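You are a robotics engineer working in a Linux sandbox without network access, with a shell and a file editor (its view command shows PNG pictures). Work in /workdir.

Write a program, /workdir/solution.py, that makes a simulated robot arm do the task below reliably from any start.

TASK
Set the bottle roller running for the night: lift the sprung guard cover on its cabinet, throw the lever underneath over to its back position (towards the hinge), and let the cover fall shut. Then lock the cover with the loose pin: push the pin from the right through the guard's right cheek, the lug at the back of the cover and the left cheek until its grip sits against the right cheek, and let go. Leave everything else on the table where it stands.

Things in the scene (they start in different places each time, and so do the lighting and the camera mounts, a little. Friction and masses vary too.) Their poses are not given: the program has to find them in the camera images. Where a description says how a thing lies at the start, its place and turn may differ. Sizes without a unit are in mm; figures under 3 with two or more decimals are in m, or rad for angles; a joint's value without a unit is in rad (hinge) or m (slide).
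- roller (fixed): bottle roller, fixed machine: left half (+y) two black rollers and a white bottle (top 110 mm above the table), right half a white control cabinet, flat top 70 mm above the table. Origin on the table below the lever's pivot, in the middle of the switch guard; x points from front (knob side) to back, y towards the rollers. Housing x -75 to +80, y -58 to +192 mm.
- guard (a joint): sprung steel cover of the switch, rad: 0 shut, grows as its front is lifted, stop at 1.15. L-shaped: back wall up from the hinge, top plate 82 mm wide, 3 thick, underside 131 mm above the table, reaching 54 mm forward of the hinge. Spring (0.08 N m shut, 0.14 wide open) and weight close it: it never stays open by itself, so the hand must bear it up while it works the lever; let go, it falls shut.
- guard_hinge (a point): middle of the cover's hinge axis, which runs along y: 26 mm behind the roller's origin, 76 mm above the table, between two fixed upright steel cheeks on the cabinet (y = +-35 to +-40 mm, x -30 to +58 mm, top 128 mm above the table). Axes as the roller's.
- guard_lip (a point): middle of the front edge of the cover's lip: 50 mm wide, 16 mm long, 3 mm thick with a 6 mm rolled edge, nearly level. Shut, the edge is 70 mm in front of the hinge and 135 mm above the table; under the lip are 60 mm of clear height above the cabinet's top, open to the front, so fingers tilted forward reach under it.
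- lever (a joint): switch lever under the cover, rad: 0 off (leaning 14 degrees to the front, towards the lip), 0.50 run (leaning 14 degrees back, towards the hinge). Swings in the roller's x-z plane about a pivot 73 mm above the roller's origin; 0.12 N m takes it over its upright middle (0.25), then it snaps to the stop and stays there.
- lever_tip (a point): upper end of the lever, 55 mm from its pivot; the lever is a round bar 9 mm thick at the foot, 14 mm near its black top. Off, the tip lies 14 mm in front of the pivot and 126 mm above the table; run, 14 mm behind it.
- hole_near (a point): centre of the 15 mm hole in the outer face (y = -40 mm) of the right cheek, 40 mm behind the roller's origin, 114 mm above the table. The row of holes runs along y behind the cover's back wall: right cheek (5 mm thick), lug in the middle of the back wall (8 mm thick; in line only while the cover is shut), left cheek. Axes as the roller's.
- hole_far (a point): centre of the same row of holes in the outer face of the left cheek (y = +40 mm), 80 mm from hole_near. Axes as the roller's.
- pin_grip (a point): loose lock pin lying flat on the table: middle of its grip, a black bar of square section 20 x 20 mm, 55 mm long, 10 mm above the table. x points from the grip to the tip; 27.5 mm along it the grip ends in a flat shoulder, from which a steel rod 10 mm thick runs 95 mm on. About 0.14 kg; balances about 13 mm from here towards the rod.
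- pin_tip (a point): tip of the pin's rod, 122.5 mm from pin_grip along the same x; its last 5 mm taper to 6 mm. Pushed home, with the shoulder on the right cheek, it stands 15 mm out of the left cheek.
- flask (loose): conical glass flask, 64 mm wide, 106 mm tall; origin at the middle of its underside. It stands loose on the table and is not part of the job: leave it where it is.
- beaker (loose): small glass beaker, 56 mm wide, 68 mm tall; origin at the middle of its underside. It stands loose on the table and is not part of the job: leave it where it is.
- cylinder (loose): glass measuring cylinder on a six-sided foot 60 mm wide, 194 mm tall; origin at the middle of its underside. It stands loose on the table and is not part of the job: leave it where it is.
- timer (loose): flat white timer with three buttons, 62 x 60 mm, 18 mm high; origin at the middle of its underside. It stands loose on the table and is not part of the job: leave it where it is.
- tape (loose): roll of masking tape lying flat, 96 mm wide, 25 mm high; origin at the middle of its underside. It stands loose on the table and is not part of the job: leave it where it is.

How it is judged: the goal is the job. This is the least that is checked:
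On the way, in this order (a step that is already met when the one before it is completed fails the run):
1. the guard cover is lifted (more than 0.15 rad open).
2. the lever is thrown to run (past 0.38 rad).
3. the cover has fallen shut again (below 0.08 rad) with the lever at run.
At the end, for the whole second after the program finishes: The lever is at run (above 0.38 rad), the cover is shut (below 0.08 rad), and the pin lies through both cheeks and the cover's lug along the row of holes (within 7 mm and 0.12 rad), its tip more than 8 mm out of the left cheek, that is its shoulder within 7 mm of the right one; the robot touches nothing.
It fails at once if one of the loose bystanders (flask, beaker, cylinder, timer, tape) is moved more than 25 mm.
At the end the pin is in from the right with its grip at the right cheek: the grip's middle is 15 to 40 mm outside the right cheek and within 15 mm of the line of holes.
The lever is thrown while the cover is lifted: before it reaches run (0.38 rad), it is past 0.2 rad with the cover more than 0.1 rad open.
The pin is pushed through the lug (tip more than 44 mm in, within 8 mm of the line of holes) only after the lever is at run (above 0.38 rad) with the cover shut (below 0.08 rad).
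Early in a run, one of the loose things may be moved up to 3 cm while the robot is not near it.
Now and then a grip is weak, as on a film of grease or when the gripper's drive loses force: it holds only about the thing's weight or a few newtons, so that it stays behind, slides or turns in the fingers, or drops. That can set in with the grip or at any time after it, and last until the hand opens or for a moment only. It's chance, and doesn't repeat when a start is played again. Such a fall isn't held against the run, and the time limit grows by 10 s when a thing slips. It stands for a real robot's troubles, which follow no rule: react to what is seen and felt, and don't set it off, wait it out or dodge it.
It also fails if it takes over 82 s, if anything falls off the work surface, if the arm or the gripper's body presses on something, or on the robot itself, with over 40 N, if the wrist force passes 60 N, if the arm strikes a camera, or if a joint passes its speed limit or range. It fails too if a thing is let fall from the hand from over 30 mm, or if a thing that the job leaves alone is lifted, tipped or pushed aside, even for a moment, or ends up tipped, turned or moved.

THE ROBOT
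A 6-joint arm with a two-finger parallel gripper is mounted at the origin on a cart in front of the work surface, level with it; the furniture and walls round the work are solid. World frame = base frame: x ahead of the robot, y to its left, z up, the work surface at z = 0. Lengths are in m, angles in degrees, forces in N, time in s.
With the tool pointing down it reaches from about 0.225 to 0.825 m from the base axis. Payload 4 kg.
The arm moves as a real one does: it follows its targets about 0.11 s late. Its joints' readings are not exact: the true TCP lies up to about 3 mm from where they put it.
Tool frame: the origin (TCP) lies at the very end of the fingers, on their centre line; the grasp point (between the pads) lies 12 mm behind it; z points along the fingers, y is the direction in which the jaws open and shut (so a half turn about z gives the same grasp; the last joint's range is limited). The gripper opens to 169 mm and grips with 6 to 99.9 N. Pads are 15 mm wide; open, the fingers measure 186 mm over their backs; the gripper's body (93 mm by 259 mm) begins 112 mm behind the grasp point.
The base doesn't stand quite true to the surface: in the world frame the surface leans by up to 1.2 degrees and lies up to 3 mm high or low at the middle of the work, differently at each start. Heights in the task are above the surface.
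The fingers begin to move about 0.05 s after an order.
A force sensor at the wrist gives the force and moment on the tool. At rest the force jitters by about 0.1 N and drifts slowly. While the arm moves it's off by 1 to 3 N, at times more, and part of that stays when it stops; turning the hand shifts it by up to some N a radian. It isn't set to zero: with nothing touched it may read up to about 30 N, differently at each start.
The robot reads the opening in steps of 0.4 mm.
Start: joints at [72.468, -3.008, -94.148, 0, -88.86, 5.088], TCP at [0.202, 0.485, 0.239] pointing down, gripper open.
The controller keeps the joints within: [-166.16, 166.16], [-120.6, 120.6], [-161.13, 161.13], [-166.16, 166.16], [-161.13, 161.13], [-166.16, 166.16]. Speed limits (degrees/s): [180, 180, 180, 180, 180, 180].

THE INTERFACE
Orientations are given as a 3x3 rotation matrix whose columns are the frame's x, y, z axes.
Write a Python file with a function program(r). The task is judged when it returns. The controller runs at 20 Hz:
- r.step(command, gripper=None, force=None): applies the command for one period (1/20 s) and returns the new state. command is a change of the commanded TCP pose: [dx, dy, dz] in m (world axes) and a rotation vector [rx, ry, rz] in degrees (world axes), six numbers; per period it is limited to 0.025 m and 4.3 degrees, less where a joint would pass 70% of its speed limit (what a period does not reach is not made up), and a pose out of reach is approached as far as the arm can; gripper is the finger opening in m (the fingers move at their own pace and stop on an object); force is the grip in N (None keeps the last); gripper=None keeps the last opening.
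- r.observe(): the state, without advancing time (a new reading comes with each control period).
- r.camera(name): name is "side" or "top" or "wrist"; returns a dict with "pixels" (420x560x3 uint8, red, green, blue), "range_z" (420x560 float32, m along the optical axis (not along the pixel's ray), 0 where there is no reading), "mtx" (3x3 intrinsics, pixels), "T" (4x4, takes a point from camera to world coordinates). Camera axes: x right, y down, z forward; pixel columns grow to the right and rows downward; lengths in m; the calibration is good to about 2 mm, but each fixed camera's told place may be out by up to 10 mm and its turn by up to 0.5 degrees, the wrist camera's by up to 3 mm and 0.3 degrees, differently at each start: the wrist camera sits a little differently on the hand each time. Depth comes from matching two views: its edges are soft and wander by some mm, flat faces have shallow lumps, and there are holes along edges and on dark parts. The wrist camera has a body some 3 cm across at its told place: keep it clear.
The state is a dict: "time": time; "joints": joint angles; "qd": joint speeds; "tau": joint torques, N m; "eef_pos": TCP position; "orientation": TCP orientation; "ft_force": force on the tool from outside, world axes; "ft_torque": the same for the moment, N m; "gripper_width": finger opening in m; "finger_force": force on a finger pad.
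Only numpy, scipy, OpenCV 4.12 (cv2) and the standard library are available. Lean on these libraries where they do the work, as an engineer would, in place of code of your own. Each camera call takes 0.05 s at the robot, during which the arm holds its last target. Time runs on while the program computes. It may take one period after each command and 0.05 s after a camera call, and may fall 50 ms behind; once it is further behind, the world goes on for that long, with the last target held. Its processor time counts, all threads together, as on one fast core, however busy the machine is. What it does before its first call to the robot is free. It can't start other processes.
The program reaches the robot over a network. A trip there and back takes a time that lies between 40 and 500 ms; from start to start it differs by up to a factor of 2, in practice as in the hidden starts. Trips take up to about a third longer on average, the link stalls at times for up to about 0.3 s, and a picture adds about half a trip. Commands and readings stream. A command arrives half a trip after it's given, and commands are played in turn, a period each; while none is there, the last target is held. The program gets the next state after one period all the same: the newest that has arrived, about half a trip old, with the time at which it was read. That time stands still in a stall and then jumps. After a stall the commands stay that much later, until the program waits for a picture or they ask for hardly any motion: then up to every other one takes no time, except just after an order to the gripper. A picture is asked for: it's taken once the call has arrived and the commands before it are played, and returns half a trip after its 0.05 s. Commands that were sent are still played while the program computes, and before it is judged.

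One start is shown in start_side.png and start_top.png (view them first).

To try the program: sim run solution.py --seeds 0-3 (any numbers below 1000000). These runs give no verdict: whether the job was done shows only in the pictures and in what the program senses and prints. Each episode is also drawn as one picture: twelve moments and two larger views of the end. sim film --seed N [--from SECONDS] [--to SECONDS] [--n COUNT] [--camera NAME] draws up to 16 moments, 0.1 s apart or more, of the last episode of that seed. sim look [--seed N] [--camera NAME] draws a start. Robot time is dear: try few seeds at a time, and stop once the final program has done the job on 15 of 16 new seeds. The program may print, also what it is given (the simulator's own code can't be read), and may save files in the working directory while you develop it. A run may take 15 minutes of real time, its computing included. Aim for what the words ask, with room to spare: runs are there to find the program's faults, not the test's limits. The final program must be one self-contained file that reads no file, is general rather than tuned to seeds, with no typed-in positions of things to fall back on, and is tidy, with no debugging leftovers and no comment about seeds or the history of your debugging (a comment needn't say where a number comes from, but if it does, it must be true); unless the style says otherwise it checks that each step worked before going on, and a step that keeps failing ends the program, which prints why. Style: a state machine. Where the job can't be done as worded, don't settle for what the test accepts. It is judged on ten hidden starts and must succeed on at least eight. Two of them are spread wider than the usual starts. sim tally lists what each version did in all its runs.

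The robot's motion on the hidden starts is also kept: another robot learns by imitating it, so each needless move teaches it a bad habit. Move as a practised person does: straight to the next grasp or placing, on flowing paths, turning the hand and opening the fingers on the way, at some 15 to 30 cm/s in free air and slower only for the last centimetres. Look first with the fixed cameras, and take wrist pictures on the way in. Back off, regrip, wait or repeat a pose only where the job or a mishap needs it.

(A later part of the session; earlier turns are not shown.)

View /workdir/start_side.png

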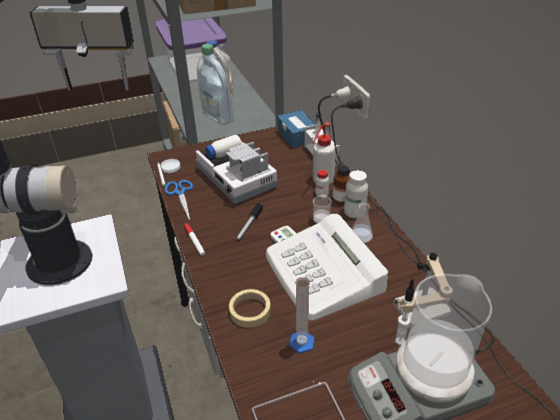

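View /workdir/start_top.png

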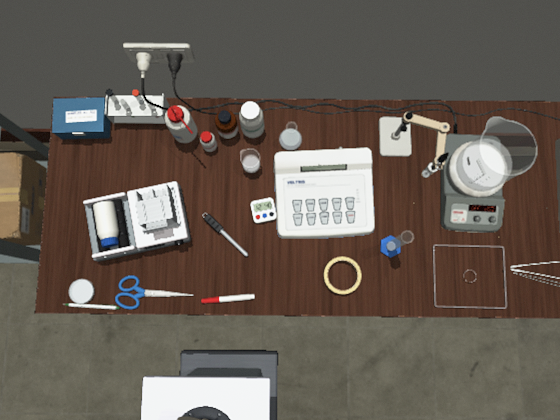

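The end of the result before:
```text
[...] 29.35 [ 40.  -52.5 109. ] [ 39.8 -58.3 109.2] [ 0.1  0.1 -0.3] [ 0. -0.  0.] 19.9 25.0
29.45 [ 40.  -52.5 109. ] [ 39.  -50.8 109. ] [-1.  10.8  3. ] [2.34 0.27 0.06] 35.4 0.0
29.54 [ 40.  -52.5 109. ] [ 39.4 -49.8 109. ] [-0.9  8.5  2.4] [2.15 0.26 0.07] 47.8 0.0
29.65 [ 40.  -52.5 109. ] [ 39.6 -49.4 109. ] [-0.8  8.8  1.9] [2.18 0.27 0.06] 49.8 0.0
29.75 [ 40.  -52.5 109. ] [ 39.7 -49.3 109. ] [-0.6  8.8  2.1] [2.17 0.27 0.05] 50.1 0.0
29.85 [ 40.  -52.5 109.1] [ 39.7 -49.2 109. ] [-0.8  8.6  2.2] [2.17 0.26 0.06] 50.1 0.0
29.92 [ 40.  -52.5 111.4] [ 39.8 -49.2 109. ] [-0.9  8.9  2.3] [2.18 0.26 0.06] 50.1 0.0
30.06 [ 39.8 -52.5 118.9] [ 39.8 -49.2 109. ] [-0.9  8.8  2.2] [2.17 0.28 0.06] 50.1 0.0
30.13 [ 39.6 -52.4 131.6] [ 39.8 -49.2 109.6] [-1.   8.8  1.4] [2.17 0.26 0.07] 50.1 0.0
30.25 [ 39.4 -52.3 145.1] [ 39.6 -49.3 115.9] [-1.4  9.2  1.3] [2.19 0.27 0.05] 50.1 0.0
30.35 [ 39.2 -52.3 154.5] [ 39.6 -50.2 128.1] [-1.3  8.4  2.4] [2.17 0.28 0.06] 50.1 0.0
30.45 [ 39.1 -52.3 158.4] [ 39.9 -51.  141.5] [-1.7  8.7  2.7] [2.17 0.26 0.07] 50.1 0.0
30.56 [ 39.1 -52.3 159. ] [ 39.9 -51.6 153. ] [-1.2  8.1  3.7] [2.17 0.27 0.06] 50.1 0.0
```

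```bash
cd /workdir; cat > dev/v6.py <<'E'
import pickle
exec(open('dev/a_head.py').read()+open('dev/b_see.py').read())
np.set_printoptions(suppress=True,linewidth=200)
p,log=pickle.load(open('data/e3.pkl','rb'))
def H(s):
    T=np.eye(4);T[:3,:3]=s['orientation'];T[:3,3]=s['eef_pos'];return T
def dv(z,lo,hi):
    v=cv2.applyColorMap((np.clip((z-lo)/(hi-lo),0,1)*255).astype(np.uint8),cv2.COLORMAP_TURBO);v[z==0]=0;return v
im=[p[k]['pixels'][...,::-1] for k in ('ro','lev','levside','pin','g0','g1','i1','i2','i3','itop','iside')]+[dv(p['i1']['range_z'],.17,.27)]
cv2.imwrite('m.png',np.vstack([np.hstack(im[i:i+3]) for i in range(0,12,3)]))
for k in ('ro','pin','g0','g1','i0','i1','i2','i3'): print(k,(inverse(H(p[k+'s']))@p[k]['T'])[:3,3].round(4))
for k in ('g0','g1','i0','i1'):
    pic=Picture(p[k]);Hh=H(p[k+'s']);c=pic.cloud(Hh);out=[]
    for x in np.arange(.01,.12,.01):
        m=pic.valid&(abs(c[...,0]-x)<.005)&(abs(c[...,1])<.003)&(c[...,2]<.02);out.append((round(np.median(c[m,2])*1e3,1) if m.any() else None,int(m.sum())))
    print(k,[(float(a) if a else a,b) for a,b in out])
    q=refine_pin(pic,Hh@HAND_DOWN@frame((-.01,0,.005)));q=inverse(Hh@HAND_DOWN)@q;print(q[:3,3].round(4),heading(q))
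for k in ('ro','i0','i1','i2','i3'):
    q=refine_roller(Picture(p[k]),p['roller']);q=inverse(p['roller'])@q;print(k,q[:3,3].round(4),heading(q))
pic=Picture(p['pin']);c=pic.cloud(H(p['pins']))[pic.valid];c=c[c[:,2]<.005]
o=np.zeros((600,1500,3),np.uint8)
for (a,off) in ((0,250),(1,1000)):
    i=((c[:,2]+.18)*3000).astype(int);j=(c[:,a]*3000+off).astype(int);m=(i>=0)&(i<600)&(j>=0)&(j<1500);o[i[m],j[m]]=255
    for z in np.arange(-.18,.02,.01):
        for x in np.arange(-.08,.081,.01): cv2.circle(o,(int(x*3000+off),int((z+.18)*3000)),1,(0,0,255),-1)
cv2.imwrite('m2.png',o)
E
python3 dev/v6.py
```

View /workdir/m.png

View /workdir/m2.png

```text
ro [ 0.0806 -0.0223 -0.2249]
pin [ 0.0816 -0.0208 -0.2247]
g0 [ 0.081  -0.0216 -0.2242]
g1 [ 0.081  -0.0216 -0.224 ]
i0 [ 0.0806 -0.0214 -0.2254]
i1 [ 0.081  -0.0216 -0.2242]
i2 [ 0.081  -0.0216 -0.2242]
i3 [ 0.0812 -0.0214 -0.2236]
g0 [(-16.100000381469727, 132), (-12.699999809265137, 193), (-162.6999969482422, 2874), (-10.300000190734863, 156), (-10.399999618530273, 149), (-10.399999618530273, 157), (-10.100000381469727, 172), (-10.300000190734863, 179), (-10.399999618530273, 172), (-10.199999809265137, 182), (-9.899999618530273, 184)]
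[-0.0115 -0.0005  0.005 ] -5.162413975422214e-16
g1 [(-15.899999618530273, 150), (-13.100000381469727, 192), (-162.5, 2829), (-10.100000381469727, 166), (-9.800000190734863, 169), (-10.100000381469727, 169), (-9.800000190734863, 176), (-10.199999809265137, 193), (-10.100000381469727, 182), (-10.100000381469727, 192), (-9.300000190734863, 183)]
[-0.011  -0.0005  0.005 ] -9.503205852615267e-17
i0 [(-17.200000762939453, 103), (-12.100000381469727, 187), (-164.0, 2831), (-11.399999618530273, 143), (-11.0, 176), (-11.300000190734863, 176), (-11.100000381469727, 187), (-11.300000190734863, 183), (-11.199999809265137, 188), (-11.199999809265137, 201), (-10.899999618530273, 172)]
[-0.012 -0.001  0.005] 0.1154609117736373
i1 [(-15.899999618530273, 147), (-11.600000381469727, 170), (-163.10000610351562, 2779), (-10.199999809265137, 155), (-10.0, 173), (-10.300000190734863, 154), (-10.199999809265137, 175), (-10.100000381469727, 189), (-10.100000381469727, 177), (-10.0, 203), (-9.600000381469727, 188)]
[-0.0115 -0.0005  0.005 ] 1.9574960795575517e-16
ro [0. 0. 0.] -0.09999999999999623
Traceback (most recent call last):
  File "/workdir/dev/v6.py", line 19, in <module>
    q=refine_roller(Picture(p[k]),p['roller']);q=inverse(p['roller'])@q;print(k,q[:3,3].round(4),heading(q))
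                                                 ~~~~~~~~~~~~~~~~~~~~^~
ValueError: matmul: Input operand 1 does not have enough dimensions (has 0, gufunc core with signature (n?,k),(k,m?)->(n?,m?) requires 1)
```

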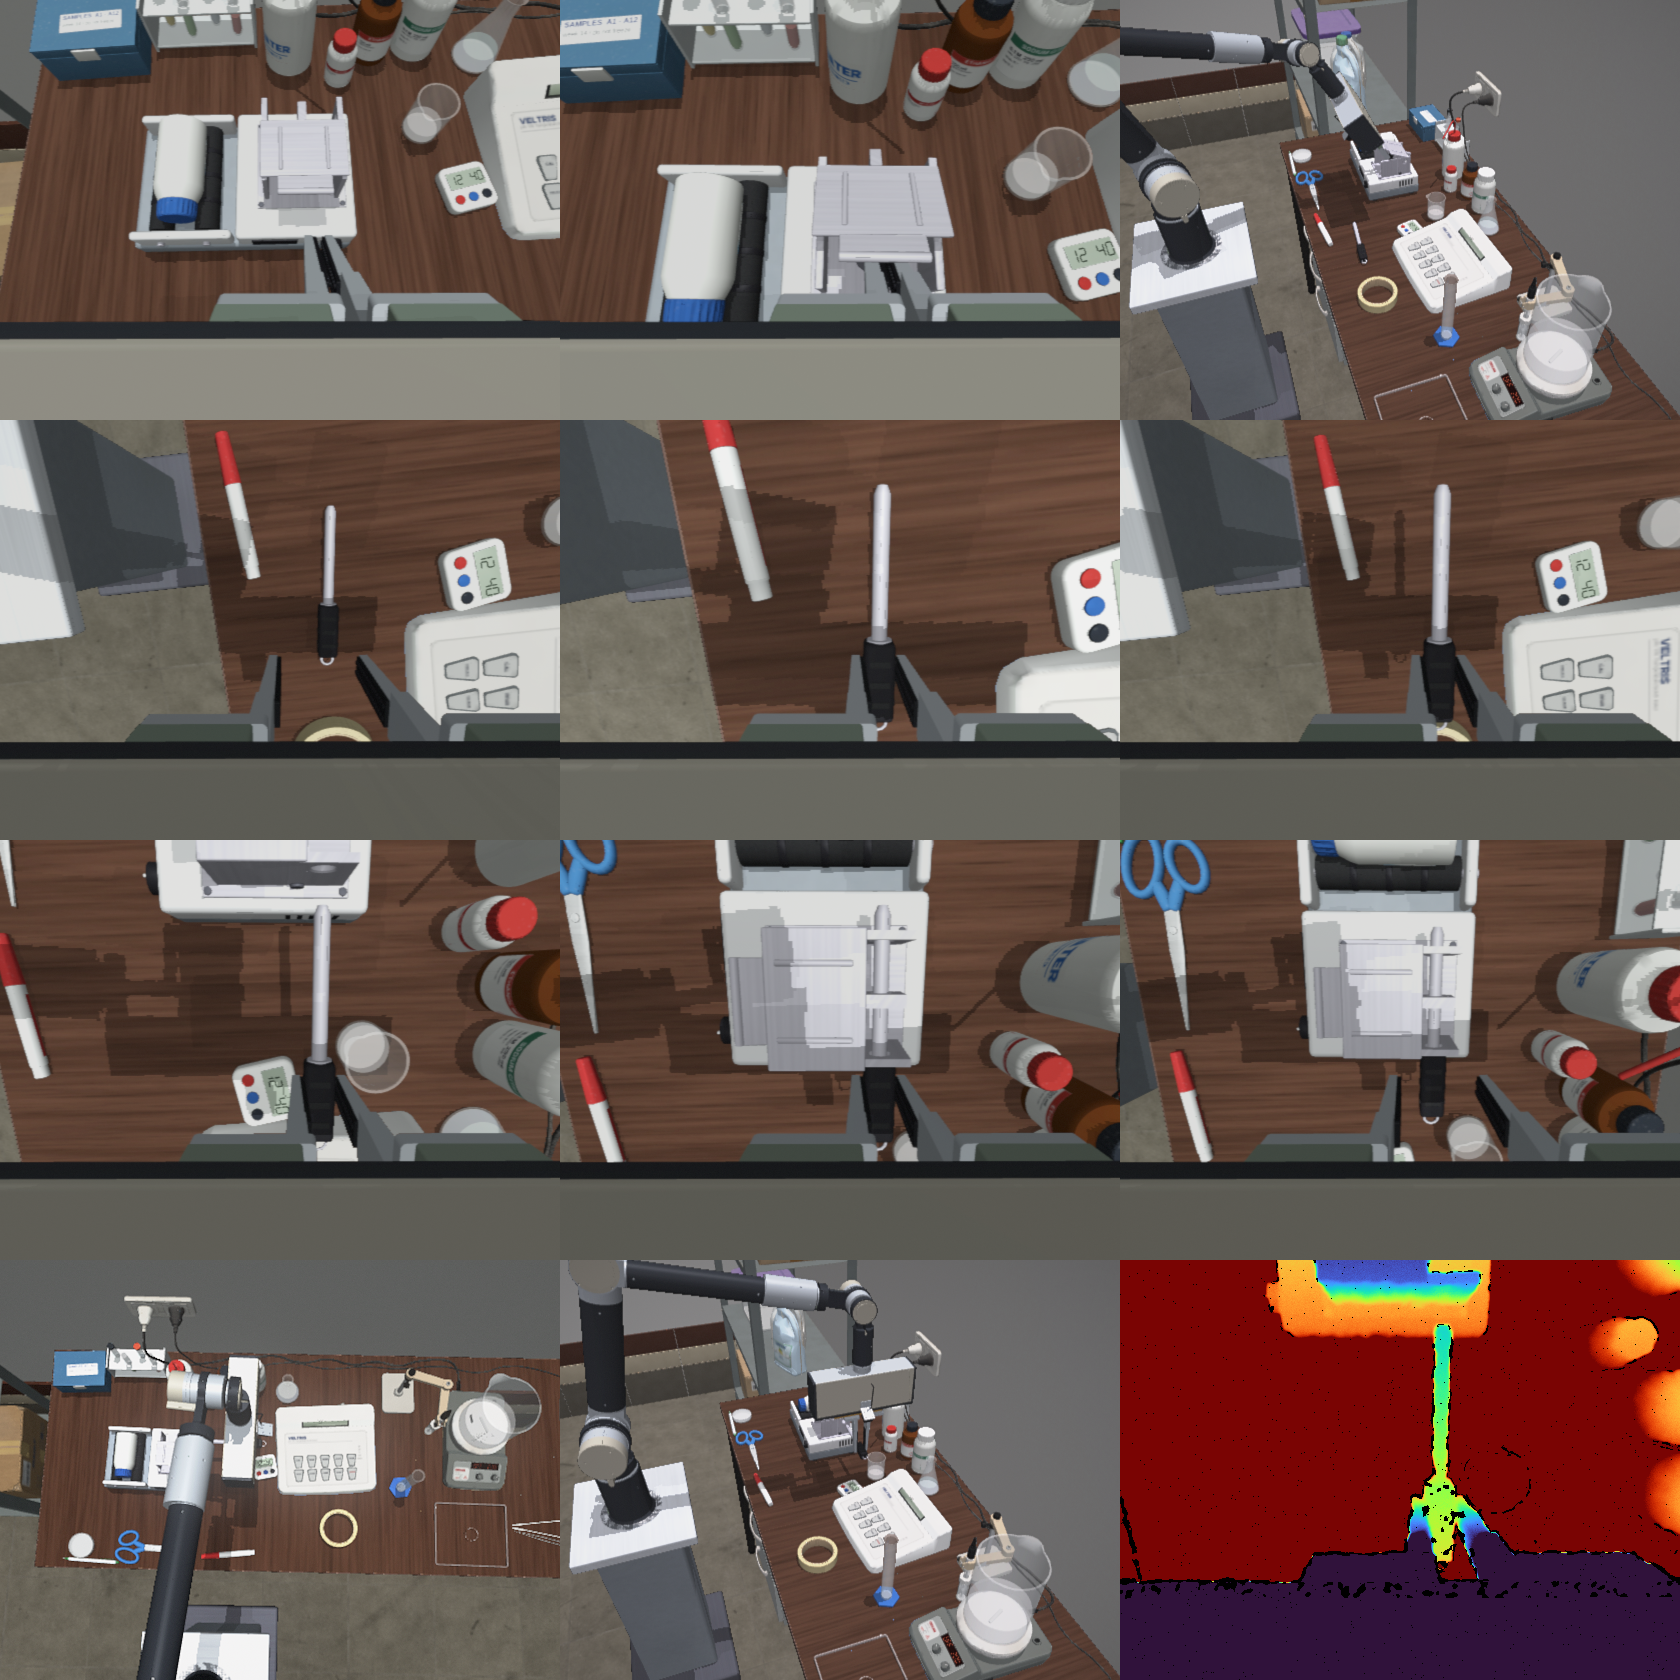

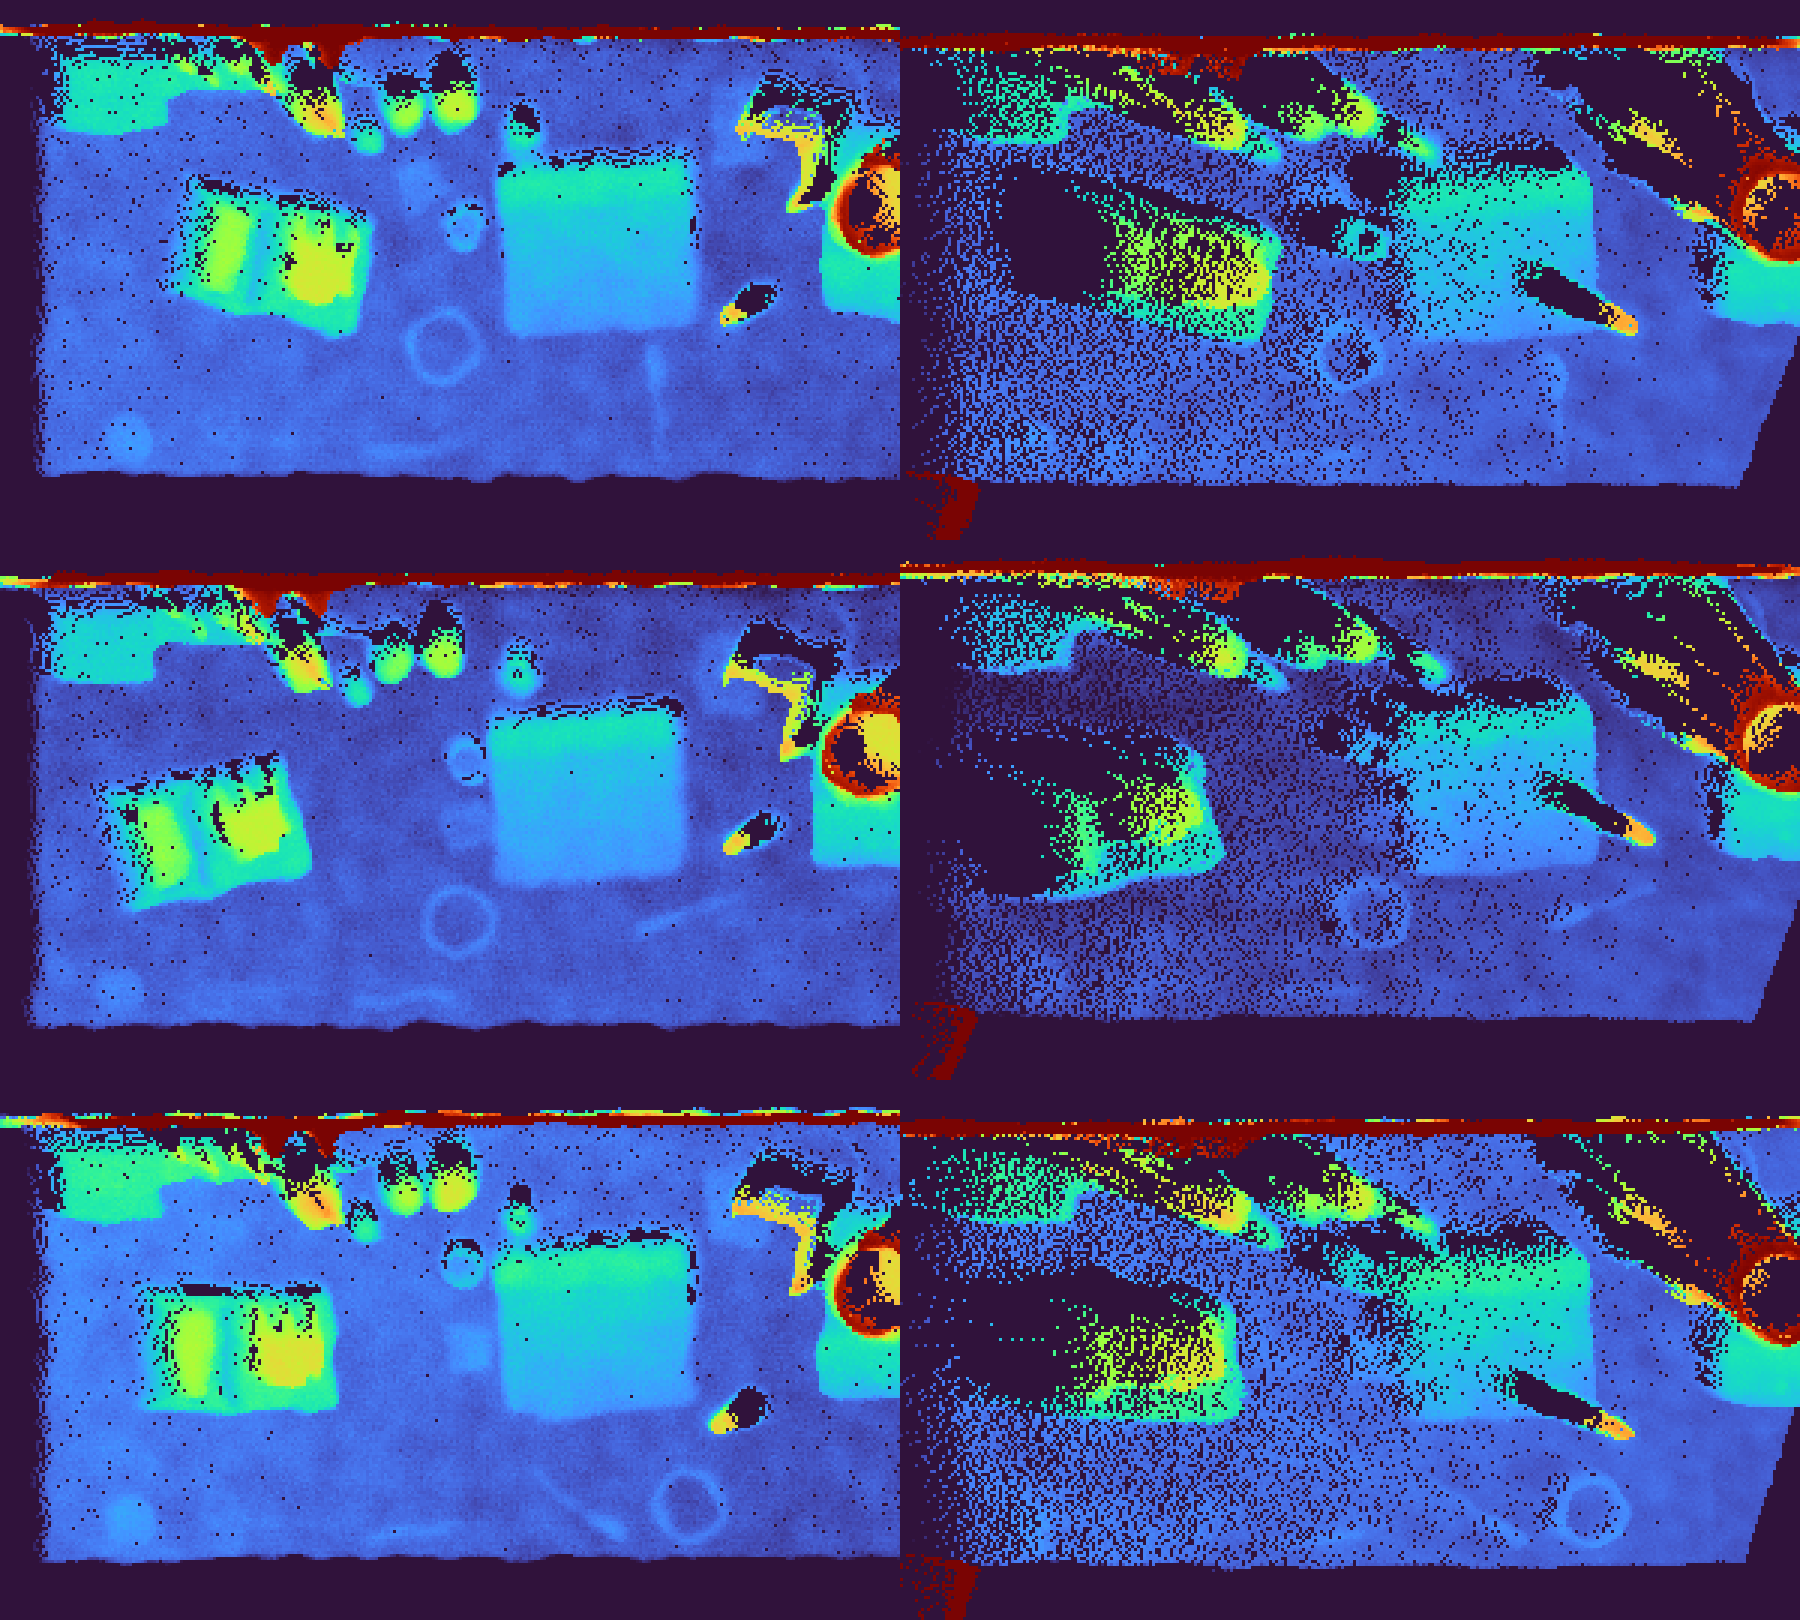

